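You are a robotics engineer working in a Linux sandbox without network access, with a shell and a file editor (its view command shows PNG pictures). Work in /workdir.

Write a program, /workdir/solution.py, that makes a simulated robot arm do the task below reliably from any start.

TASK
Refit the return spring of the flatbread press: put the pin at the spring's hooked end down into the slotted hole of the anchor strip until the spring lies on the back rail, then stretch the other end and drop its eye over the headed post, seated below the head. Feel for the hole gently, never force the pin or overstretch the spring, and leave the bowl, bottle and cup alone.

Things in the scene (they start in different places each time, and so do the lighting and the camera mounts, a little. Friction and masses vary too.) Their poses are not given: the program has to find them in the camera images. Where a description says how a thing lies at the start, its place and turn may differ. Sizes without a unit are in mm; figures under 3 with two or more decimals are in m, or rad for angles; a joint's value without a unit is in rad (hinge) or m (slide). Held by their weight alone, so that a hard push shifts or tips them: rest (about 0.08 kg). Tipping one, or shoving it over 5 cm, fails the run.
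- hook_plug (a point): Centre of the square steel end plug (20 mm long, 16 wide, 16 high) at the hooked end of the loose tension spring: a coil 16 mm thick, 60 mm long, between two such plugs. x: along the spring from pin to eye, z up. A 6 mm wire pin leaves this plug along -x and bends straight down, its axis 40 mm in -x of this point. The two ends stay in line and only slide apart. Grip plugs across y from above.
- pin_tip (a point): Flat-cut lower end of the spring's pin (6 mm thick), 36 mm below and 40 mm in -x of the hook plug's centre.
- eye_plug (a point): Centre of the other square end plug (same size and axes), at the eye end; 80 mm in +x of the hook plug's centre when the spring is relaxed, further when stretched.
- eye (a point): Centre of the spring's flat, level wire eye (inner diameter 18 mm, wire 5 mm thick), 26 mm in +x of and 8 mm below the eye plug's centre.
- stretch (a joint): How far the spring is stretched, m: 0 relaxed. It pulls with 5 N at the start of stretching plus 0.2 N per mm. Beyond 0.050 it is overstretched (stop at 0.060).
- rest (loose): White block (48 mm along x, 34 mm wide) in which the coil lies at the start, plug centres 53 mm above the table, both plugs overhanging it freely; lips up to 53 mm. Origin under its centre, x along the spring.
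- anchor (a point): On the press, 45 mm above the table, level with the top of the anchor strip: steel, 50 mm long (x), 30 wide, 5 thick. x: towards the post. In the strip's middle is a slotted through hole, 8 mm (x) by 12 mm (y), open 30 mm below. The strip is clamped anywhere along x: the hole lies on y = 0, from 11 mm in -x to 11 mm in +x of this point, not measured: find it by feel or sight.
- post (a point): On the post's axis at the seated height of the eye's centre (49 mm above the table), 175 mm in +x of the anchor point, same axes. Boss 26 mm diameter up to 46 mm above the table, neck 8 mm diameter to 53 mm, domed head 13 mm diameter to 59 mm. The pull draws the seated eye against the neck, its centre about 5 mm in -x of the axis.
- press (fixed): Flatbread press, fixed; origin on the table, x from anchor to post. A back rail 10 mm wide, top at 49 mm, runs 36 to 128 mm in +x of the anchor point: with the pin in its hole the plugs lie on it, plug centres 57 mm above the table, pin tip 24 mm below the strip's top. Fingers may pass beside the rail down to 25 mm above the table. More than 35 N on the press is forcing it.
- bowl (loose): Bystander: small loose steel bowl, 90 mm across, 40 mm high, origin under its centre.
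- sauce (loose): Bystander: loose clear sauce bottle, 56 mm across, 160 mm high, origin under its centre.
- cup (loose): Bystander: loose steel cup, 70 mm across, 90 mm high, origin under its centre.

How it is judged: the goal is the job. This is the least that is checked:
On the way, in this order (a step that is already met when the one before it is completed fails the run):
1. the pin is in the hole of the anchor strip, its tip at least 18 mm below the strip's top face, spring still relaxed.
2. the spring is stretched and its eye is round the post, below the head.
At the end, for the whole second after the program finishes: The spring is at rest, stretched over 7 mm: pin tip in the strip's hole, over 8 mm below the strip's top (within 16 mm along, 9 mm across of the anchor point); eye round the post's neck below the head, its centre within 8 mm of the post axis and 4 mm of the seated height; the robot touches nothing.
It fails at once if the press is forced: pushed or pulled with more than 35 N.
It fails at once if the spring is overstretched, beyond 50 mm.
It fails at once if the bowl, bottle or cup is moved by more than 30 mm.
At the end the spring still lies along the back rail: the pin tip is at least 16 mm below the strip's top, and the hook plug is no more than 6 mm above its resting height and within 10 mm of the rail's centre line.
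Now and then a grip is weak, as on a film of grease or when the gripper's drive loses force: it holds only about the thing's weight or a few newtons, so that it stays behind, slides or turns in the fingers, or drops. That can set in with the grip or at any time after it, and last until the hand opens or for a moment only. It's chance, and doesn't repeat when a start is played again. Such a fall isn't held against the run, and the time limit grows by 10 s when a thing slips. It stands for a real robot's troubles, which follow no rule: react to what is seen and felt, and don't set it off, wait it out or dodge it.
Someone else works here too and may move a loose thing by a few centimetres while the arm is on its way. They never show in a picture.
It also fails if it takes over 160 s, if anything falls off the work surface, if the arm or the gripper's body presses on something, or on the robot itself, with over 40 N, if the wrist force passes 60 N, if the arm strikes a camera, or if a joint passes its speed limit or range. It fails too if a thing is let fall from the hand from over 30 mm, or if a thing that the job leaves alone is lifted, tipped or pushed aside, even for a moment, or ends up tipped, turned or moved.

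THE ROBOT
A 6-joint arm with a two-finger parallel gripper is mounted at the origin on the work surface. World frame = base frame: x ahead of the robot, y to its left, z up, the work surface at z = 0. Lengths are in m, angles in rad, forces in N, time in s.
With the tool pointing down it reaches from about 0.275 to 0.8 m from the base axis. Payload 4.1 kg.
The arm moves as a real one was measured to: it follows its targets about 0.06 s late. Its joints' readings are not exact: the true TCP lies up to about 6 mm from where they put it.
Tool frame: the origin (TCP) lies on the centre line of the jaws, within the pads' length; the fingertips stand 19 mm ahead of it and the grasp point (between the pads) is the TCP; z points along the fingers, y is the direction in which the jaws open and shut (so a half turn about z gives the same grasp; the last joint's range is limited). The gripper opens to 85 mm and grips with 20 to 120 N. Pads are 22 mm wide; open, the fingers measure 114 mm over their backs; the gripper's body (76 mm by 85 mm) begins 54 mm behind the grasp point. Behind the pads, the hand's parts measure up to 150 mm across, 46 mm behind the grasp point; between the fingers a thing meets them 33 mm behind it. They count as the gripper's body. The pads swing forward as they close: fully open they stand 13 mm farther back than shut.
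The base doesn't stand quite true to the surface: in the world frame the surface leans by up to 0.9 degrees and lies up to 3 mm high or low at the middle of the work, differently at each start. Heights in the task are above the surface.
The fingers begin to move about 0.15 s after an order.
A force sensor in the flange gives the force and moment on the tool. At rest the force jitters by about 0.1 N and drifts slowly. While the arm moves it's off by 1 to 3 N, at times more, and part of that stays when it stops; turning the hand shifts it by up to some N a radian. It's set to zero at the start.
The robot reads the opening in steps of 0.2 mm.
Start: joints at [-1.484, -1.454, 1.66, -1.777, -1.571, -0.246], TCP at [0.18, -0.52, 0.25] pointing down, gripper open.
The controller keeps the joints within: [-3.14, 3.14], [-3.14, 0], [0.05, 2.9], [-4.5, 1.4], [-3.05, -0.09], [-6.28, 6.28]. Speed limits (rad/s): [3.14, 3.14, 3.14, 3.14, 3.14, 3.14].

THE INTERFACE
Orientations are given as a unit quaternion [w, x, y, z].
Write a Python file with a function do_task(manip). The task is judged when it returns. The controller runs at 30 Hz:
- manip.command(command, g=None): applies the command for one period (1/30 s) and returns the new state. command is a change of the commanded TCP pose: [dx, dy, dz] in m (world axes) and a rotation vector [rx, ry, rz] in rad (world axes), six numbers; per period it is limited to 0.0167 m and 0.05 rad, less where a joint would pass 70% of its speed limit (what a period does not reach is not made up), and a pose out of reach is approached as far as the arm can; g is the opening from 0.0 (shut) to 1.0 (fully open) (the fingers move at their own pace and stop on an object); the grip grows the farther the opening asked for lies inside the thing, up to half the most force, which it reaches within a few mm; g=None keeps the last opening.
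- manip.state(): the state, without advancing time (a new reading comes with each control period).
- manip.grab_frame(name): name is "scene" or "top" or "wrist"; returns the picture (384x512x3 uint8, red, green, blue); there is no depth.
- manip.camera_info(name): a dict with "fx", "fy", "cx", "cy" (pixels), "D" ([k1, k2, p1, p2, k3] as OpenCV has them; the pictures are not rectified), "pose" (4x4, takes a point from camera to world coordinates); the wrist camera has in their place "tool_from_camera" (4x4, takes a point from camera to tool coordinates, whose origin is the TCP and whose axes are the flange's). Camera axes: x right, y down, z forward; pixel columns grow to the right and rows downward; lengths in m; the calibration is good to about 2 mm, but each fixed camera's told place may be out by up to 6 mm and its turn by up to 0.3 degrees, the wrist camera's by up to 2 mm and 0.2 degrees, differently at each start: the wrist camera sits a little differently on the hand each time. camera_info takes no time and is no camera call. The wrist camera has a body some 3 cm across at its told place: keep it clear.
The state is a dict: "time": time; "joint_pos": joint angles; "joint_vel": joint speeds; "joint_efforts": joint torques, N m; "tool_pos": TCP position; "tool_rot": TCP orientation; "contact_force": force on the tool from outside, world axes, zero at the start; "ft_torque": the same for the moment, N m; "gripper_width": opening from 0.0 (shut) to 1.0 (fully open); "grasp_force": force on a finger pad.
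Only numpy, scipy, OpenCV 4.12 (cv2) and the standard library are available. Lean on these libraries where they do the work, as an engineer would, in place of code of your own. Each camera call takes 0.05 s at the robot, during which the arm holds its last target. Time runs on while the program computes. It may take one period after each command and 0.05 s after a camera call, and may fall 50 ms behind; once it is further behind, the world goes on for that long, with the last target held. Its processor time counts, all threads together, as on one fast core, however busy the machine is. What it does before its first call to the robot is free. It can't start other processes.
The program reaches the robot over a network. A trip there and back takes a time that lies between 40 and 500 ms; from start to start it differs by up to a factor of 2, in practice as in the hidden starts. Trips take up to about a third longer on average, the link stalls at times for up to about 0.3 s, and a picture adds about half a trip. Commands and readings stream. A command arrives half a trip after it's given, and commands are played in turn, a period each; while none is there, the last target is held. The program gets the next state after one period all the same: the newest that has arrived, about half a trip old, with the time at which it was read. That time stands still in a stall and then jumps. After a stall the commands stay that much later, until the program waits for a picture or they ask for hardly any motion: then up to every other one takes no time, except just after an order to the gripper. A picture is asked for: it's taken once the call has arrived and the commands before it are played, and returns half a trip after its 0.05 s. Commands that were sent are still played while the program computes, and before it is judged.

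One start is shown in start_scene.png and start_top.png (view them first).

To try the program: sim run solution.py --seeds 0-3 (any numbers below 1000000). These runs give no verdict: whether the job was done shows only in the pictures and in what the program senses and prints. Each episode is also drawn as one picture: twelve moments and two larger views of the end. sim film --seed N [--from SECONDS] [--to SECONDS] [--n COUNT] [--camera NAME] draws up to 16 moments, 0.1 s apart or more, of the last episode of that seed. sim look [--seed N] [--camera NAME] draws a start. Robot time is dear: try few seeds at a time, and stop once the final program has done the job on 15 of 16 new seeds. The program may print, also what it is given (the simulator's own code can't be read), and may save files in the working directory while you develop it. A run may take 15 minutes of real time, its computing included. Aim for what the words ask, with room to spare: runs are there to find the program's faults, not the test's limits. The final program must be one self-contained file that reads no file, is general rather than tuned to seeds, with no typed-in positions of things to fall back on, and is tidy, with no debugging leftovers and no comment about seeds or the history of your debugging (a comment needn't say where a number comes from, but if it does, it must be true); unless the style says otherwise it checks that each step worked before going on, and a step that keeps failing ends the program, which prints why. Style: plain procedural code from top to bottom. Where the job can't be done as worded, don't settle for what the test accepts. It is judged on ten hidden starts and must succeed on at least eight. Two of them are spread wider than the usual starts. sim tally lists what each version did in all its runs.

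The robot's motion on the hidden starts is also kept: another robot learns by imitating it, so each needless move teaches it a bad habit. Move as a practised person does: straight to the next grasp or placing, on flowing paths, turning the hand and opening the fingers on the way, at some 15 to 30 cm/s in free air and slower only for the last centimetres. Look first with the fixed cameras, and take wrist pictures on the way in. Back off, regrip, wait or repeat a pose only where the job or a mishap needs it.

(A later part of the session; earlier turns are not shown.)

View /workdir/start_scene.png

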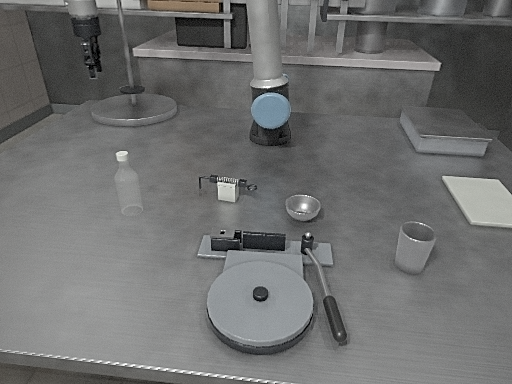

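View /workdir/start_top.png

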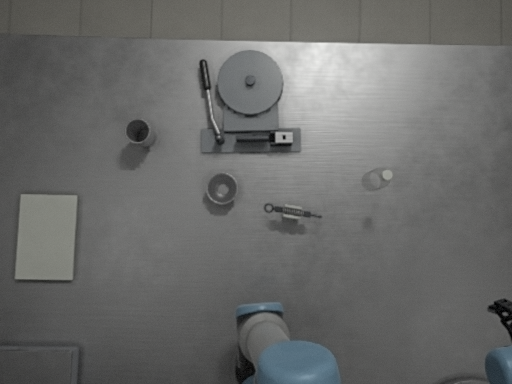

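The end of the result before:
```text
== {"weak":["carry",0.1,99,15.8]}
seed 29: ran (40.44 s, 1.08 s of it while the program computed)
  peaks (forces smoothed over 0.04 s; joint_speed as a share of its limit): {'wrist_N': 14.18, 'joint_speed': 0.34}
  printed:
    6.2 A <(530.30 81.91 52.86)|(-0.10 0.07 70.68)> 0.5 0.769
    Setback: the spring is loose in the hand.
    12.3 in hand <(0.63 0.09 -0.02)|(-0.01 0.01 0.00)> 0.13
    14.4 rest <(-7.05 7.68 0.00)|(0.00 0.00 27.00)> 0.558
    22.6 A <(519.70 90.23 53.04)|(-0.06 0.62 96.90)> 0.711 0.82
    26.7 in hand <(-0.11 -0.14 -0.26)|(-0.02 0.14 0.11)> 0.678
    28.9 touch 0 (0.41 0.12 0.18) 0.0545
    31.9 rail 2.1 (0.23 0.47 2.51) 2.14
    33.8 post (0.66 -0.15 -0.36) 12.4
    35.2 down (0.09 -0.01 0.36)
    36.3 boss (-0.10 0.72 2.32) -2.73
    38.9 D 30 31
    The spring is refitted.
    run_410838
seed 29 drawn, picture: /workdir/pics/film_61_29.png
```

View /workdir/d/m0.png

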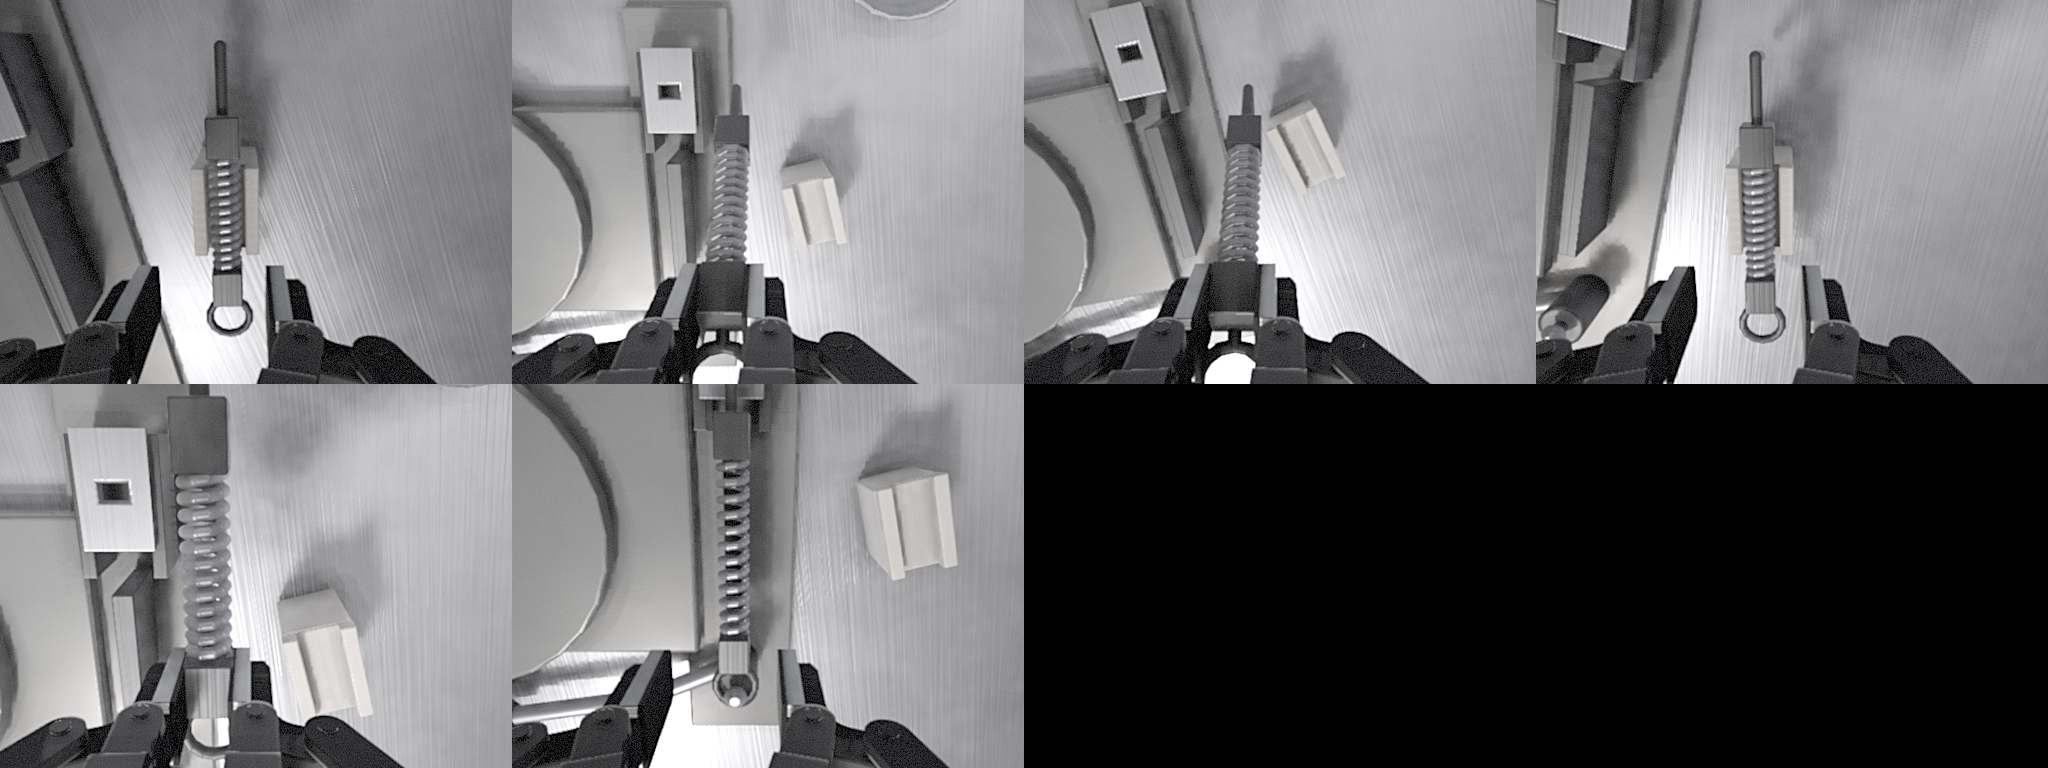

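```bash
cd /workdir && grep -c "note(" solution.py; md5sum solution.py; sim run solution.py --seeds 200-203
```

```text
0
7800e42859270c14f9ca3c7f17f7e995  solution.py
seed 200: ran (22.57 s, 0.7 s of it while the program computed)
  peaks (forces smoothed over 0.04 s; joint_speed as a share of its limit): {'wrist_N': 10.49, 'joint_speed': 0.27}
  printed:
    The spring is refitted.
seed 201: ran (20.97 s, 0.66 s of it while the program computed)
  peaks (forces smoothed over 0.04 s; joint_speed as a share of its limit): {'wrist_N': 10.31, 'joint_speed': 0.31}
  printed:
    The spring is refitted.
seed 202: ran (21.02 s, 0.76 s of it while the program computed)
  peaks (forces smoothed over 0.04 s; joint_speed as a share of its limit): {'wrist_N': 14.45, 'joint_speed': 0.33}
  printed:
    The spring is refitted.
seed 203: ran (23.33 s, 0.69 s of it while the program computed)
  peaks (forces smoothed over 0.04 s; joint_speed as a share of its limit): {'wrist_N': 11.94, 'joint_speed': 0.29}
  printed:
    The spring is refitted.
seed 200 drawn, picture: /workdir/pics/film_65_200.png
seed 201 drawn, picture: /workdir/pics/film_65_201.png
seed 202 drawn, picture: /workdir/pics/film_65_202.png
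seed 203 drawn, picture: /workdir/pics/film_65_203.png
4 run
```

View /workdir/pics/film_65_200.png

```bash
cd /workdir && sim run solution.py --seeds 204-209
```

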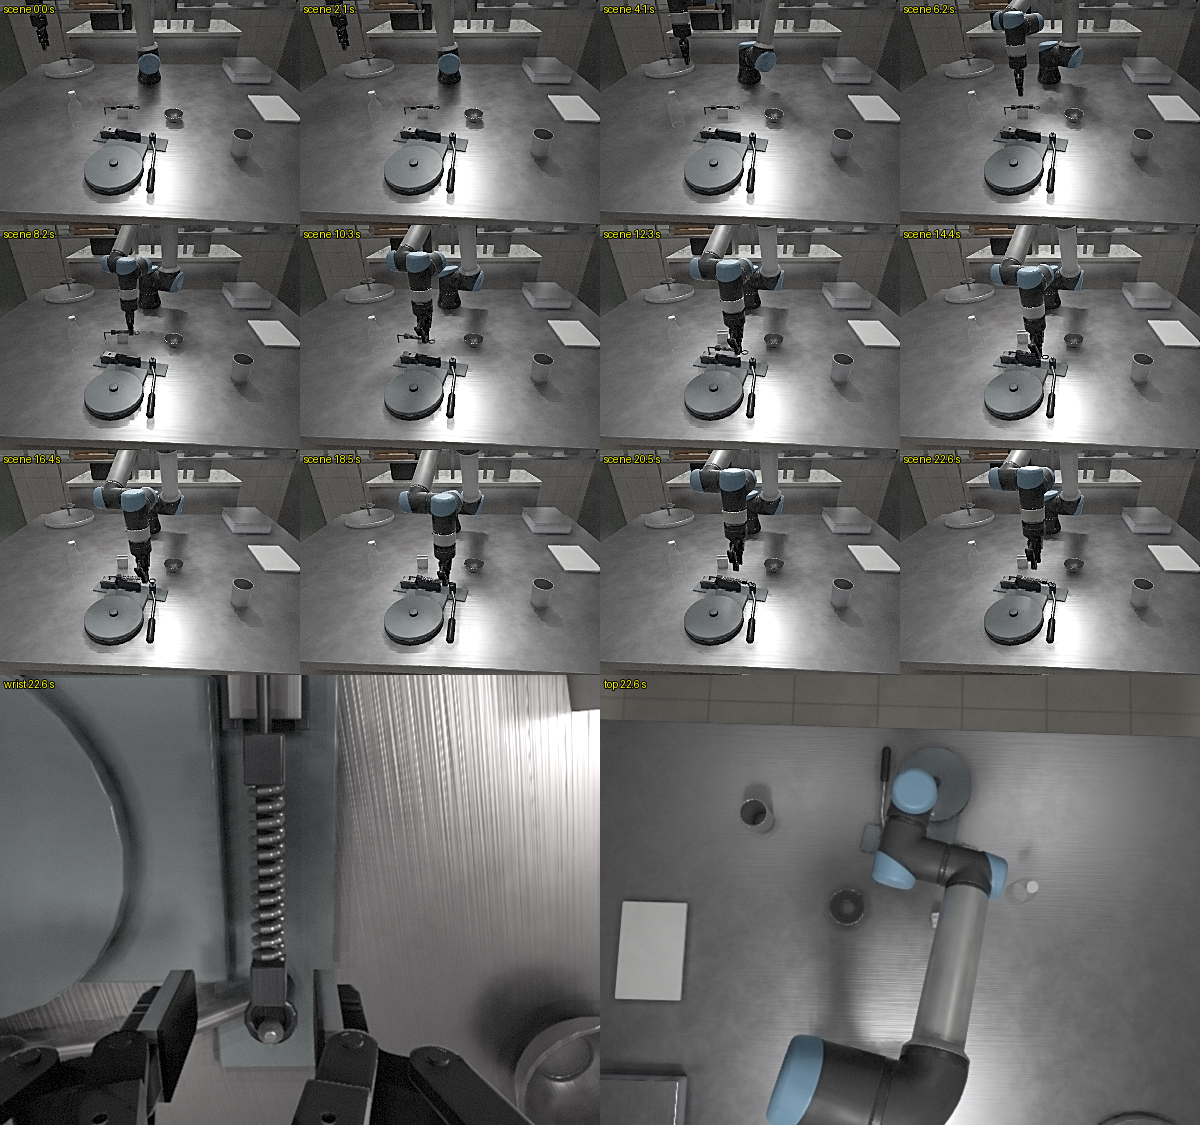

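```text
seed 204: ran (20.95 s, 0.71 s of it while the program computed)
  peaks (forces smoothed over 0.04 s; joint_speed as a share of its limit): {'wrist_N': 13.02, 'joint_speed': 0.34}
  printed:
    The spring is refitted.
seed 205: ran (21.21 s, 0.77 s of it while the program computed)
  peaks (forces smoothed over 0.04 s; joint_speed as a share of its limit): {'wrist_N': 11.34, 'joint_speed': 0.33}
  printed:
    The spring is refitted.
seed 206: ran (22.04 s, 0.82 s of it while the program computed)
  peaks (forces smoothed over 0.04 s; joint_speed as a share of its limit): {'wrist_N': 9.25, 'joint_speed': 0.29}
  printed:
    The spring is refitted.
seed 207: ran (23.34 s, 0.75 s of it while the program computed)
  peaks (forces smoothed over 0.04 s; joint_speed as a share of its limit): {'wrist_N': 10.39, 'joint_speed': 0.22}
  printed:
    The spring is refitted.
seed 208: ran (22.52 s, 1.06 s of it while the program computed)
  peaks (forces smoothed over 0.04 s; joint_speed as a share of its limit): {'wrist_N': 10.3, 'joint_speed': 0.26}
  printed:
    The spring is refitted.
seed 209: ran (23.62 s, 0.68 s of it while the program computed)
  peaks (forces smoothed over 0.04 s; joint_speed as a share of its limit): {'wrist_N': 13.91, 'joint_speed': 0.31}
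  printed:
    The spring is refitted.
seed 204 drawn, picture: /workdir/pics/film_71_204.png
seed 205 drawn, picture: /workdir/pics/film_71_205.png
seed 206 drawn, picture: /workdir/pics/film_71_206.png
seed 207 drawn, picture: /workdir/pics/film_71_207.png
seed 208 drawn, picture: /workdir/pics/film_71_208.png
seed 209 drawn, picture: /workdir/pics/film_71_209.png
6 run
```

```bash
cd /workdir && sim run solution.py --seeds 210-215 | grep -v drawn; python - <<'E'
import cv2,glob,numpy as np
ims=[];sc=[]
for s in range(200,216):
    im=cv2.imread(sorted(glob.glob(f'pics/film_*_{s}.png'))[-1])
    w=im[675:1125,130:430].copy(); w=(255*(w/255.)**.7).astype(np.uint8)
    cv2.putText(w,str(s),(5,25),0,.8,(0,255,255),2); ims.append(w)
    a,b=im[0:225,0:300],im[450:675,900:1200]
    sc.append(np.hstack([a[60:200],b[60:200]]))
cv2.imwrite('d/ends.png',np.vstack([np.hstack(ims[i:i+6]+[np.zeros_like(ims[0])]*(6-len(ims[i:i+6]))) for i in (0,6,12)]))
cv2.imwrite('d/byst.png',np.vstack([np.hstack(sc[i:i+2]) for i in range(0,16,2)]))
E
```

View /workdir/d/ends.png

View /workdir/d/byst.png

```text
seed 210: ran (20.71 s, 0.64 s of it while the program computed)
  peaks (forces smoothed over 0.04 s; joint_speed as a share of its limit): {'wrist_N': 14.72, 'joint_speed': 0.32}
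  printed:
    The spring is refitted.
seed 211: ran (23.01 s, 0.84 s of it while the program computed)
  peaks (forces smoothed over 0.04 s; joint_speed as a share of its limit): {'wrist_N': 11.43, 'joint_speed': 0.25}
  printed:
    The spring is refitted.
seed 212: ran (25.67 s, 0.6 s of it while the program computed)
  peaks (forces smoothed over 0.04 s; joint_speed as a share of its limit): {'wrist_N': 14.09, 'joint_speed': 0.35}
  printed:
    The spring is refitted.
seed 213: ran (22.07 s, 0.75 s of it while the program computed)
  peaks (forces smoothed over 0.04 s; joint_speed as a share of its limit): {'wrist_N': 11.26, 'joint_speed': 0.26}
  printed:
    The spring is refitted.
seed 214: ran (25.7 s, 0.62 s of it while the program computed)
  peaks (forces smoothed over 0.04 s; joint_speed as a share of its limit): {'wrist_N': 12.05, 'joint_speed': 0.25}
  printed:
    The spring is refitted.
seed 215: ran (24.15 s, 0.58 s of it while the program computed)
  peaks (forces smoothed over 0.04 s; joint_speed as a share of its limit): {'wrist_N': 12.08, 'joint_speed': 0.23}
  printed:
    The spring is refitted.
6 run
```

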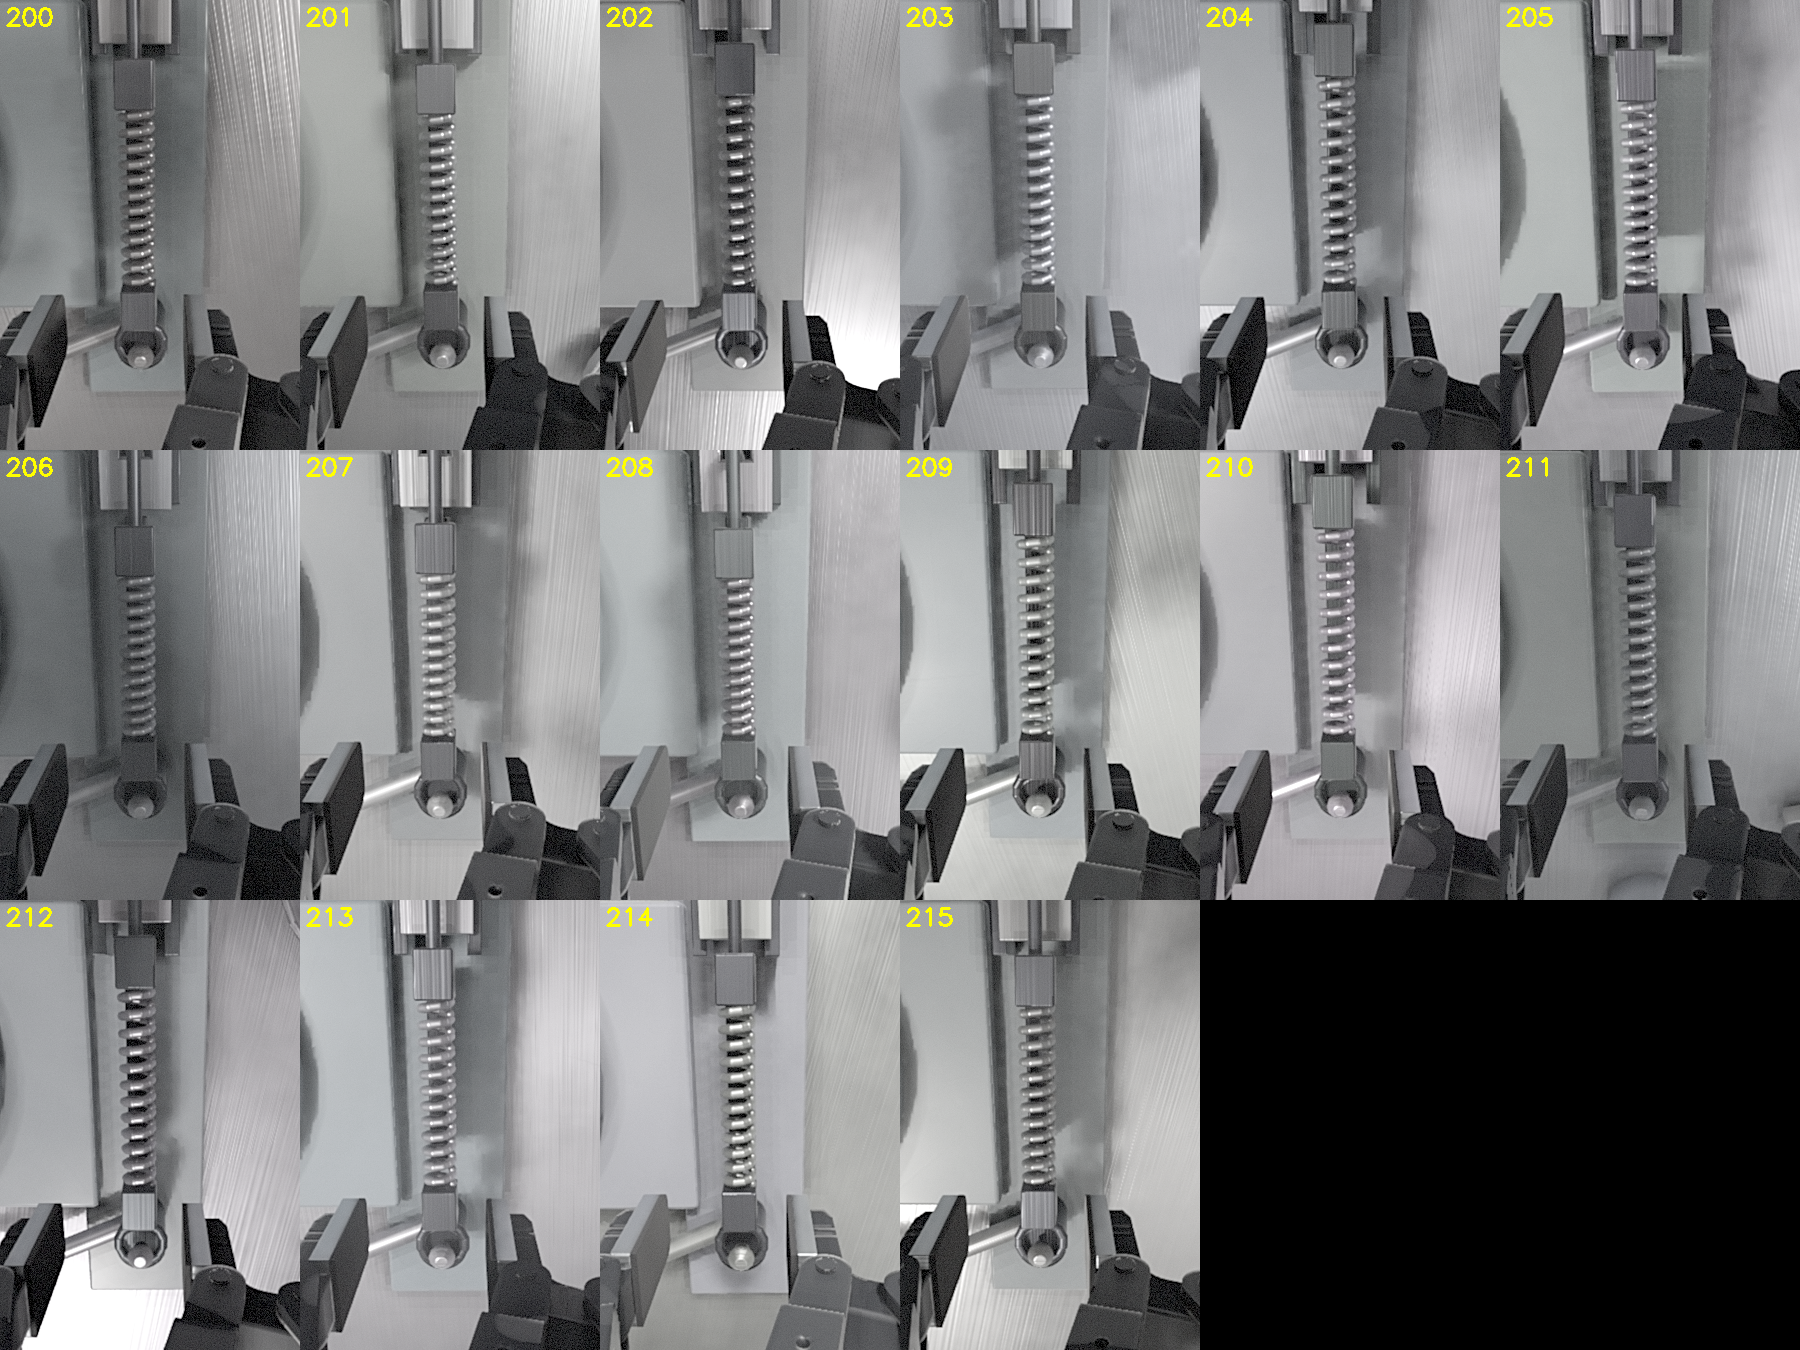

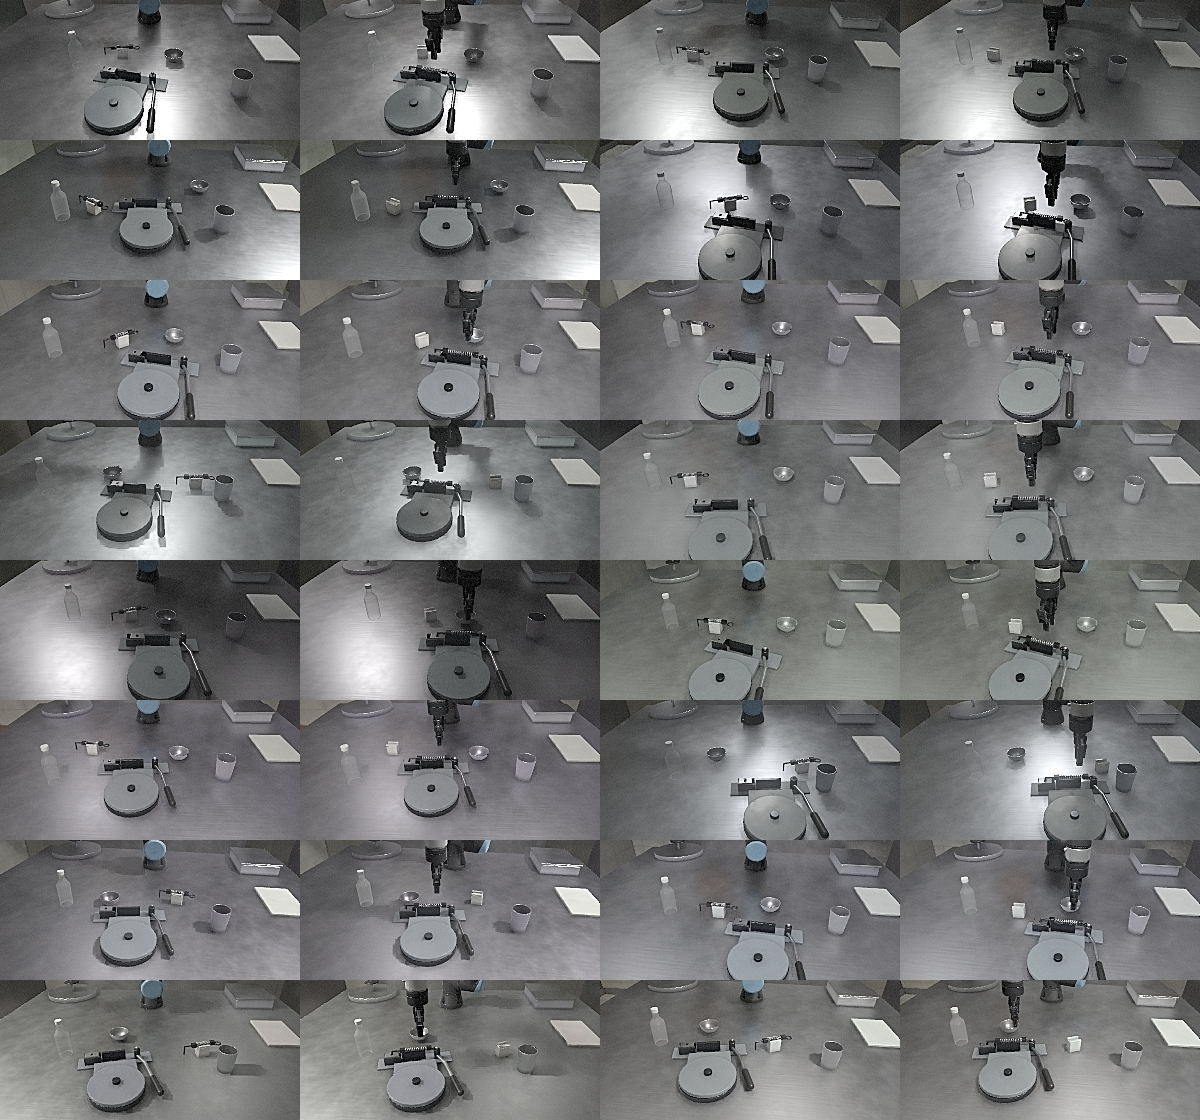

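```bash
cd /workdir && md5sum solution.py; grep -nE "open\(|seed|debug|pickle|imwrite|note" solution.py; sim tally | tail -70
```

```text
7800e42859270c14f9ca3c7f17f7e995  solution.py
version 1, cap.py: 2 runs, on seeds 0-1; peak wrist force 0 N, highest fall 0 mm, largest shift of a thing to be left alone 0 mm
version 2, ex1.py: 2 runs, on seeds 0-1; peak wrist force 5 N, highest fall 0 mm, largest shift of a thing to be left alone 0 mm
version 3, cap.py: 12 runs, on seeds 2-13; peak wrist force 0 N, highest fall 0 mm, largest shift of a thing to be left alone 0 mm
version 4, ex2.py: 1 runs, on seeds 1; peak wrist force 5 N, highest fall 0 mm, largest shift of a thing to be left alone 0 mm
version 5, dev.py: 20 runs, on seeds 1-19; peak wrist force 32 N, highest fall 1 mm, largest shift of a thing to be left alone 0 mm
version 6, dev.py: 4 runs, on seeds 17-18,20-21; peak wrist force 12 N, highest fall 0 mm, largest shift of a thing to be left alone 0 mm
version 7, inj.py: 3 runs, on seeds 21-23; peak wrist force 23 N, highest fall 0 mm, largest shift of a thing to be left alone 0 mm
version 8, inj.py: 17 runs, on seeds 21-30; peak wrist force 60 N, highest fall 86 mm, largest shift of a thing to be left alone 20 mm
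version 9, solution.py as it stands: 16 runs, on seeds 200-215; peak wrist force 15 N, highest fall 0 mm, largest shift of a thing to be left alone 0 mm
```

```bash
cd /workdir && python - <<'E'
import cv2,glob,numpy as np
fs=[f for f in glob.glob('pics/film_*.png') if 45<=int(f.split('_')[1])<=61]
fs.sort(key=lambda f:int(f.split('_')[1])); out=[]
for f in fs:
    im=cv2.imread(f); a,b=[cv2.cvtColor(x[70:190],cv2.COLOR_BGR2GRAY) for x in (im[0:225,0:300],im[450:675,900:1200])]
    c=cv2.resize(np.dstack([a,a,b]),None,fx=2,fy=2); cv2.putText(c,f[10:-4],(5,25),0,.8,(0,255,255),2); out.append(c)
while len(out)%3: out.append(out[0]*0)
cv2.imwrite('d/m0.png',np.vstack([np.hstack(out[i:i+3]) for i in range(0,len(out),3)]))
E
```

View /workdir/d/m0.png

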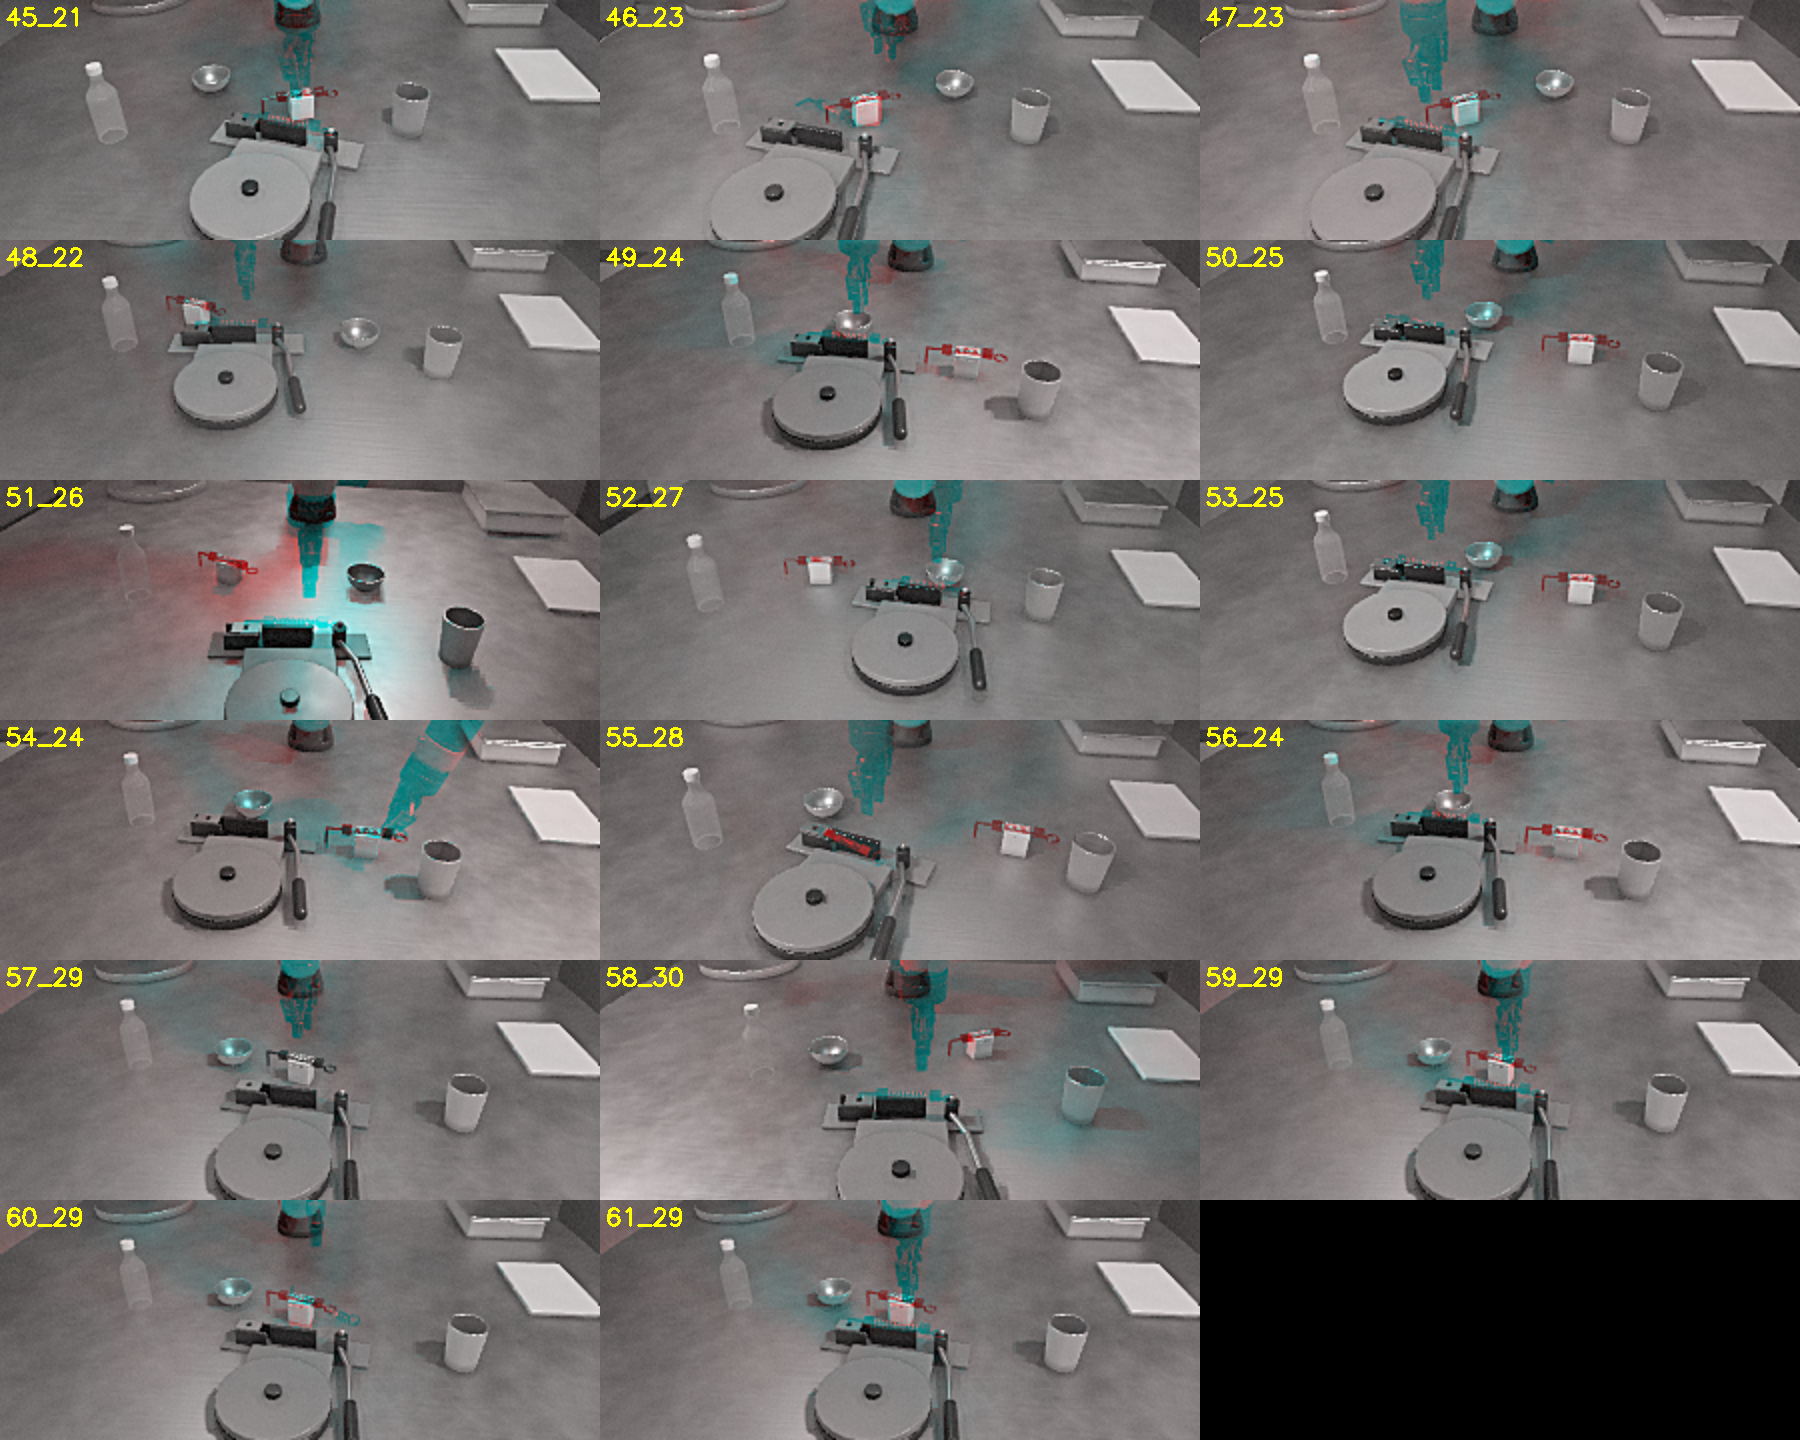

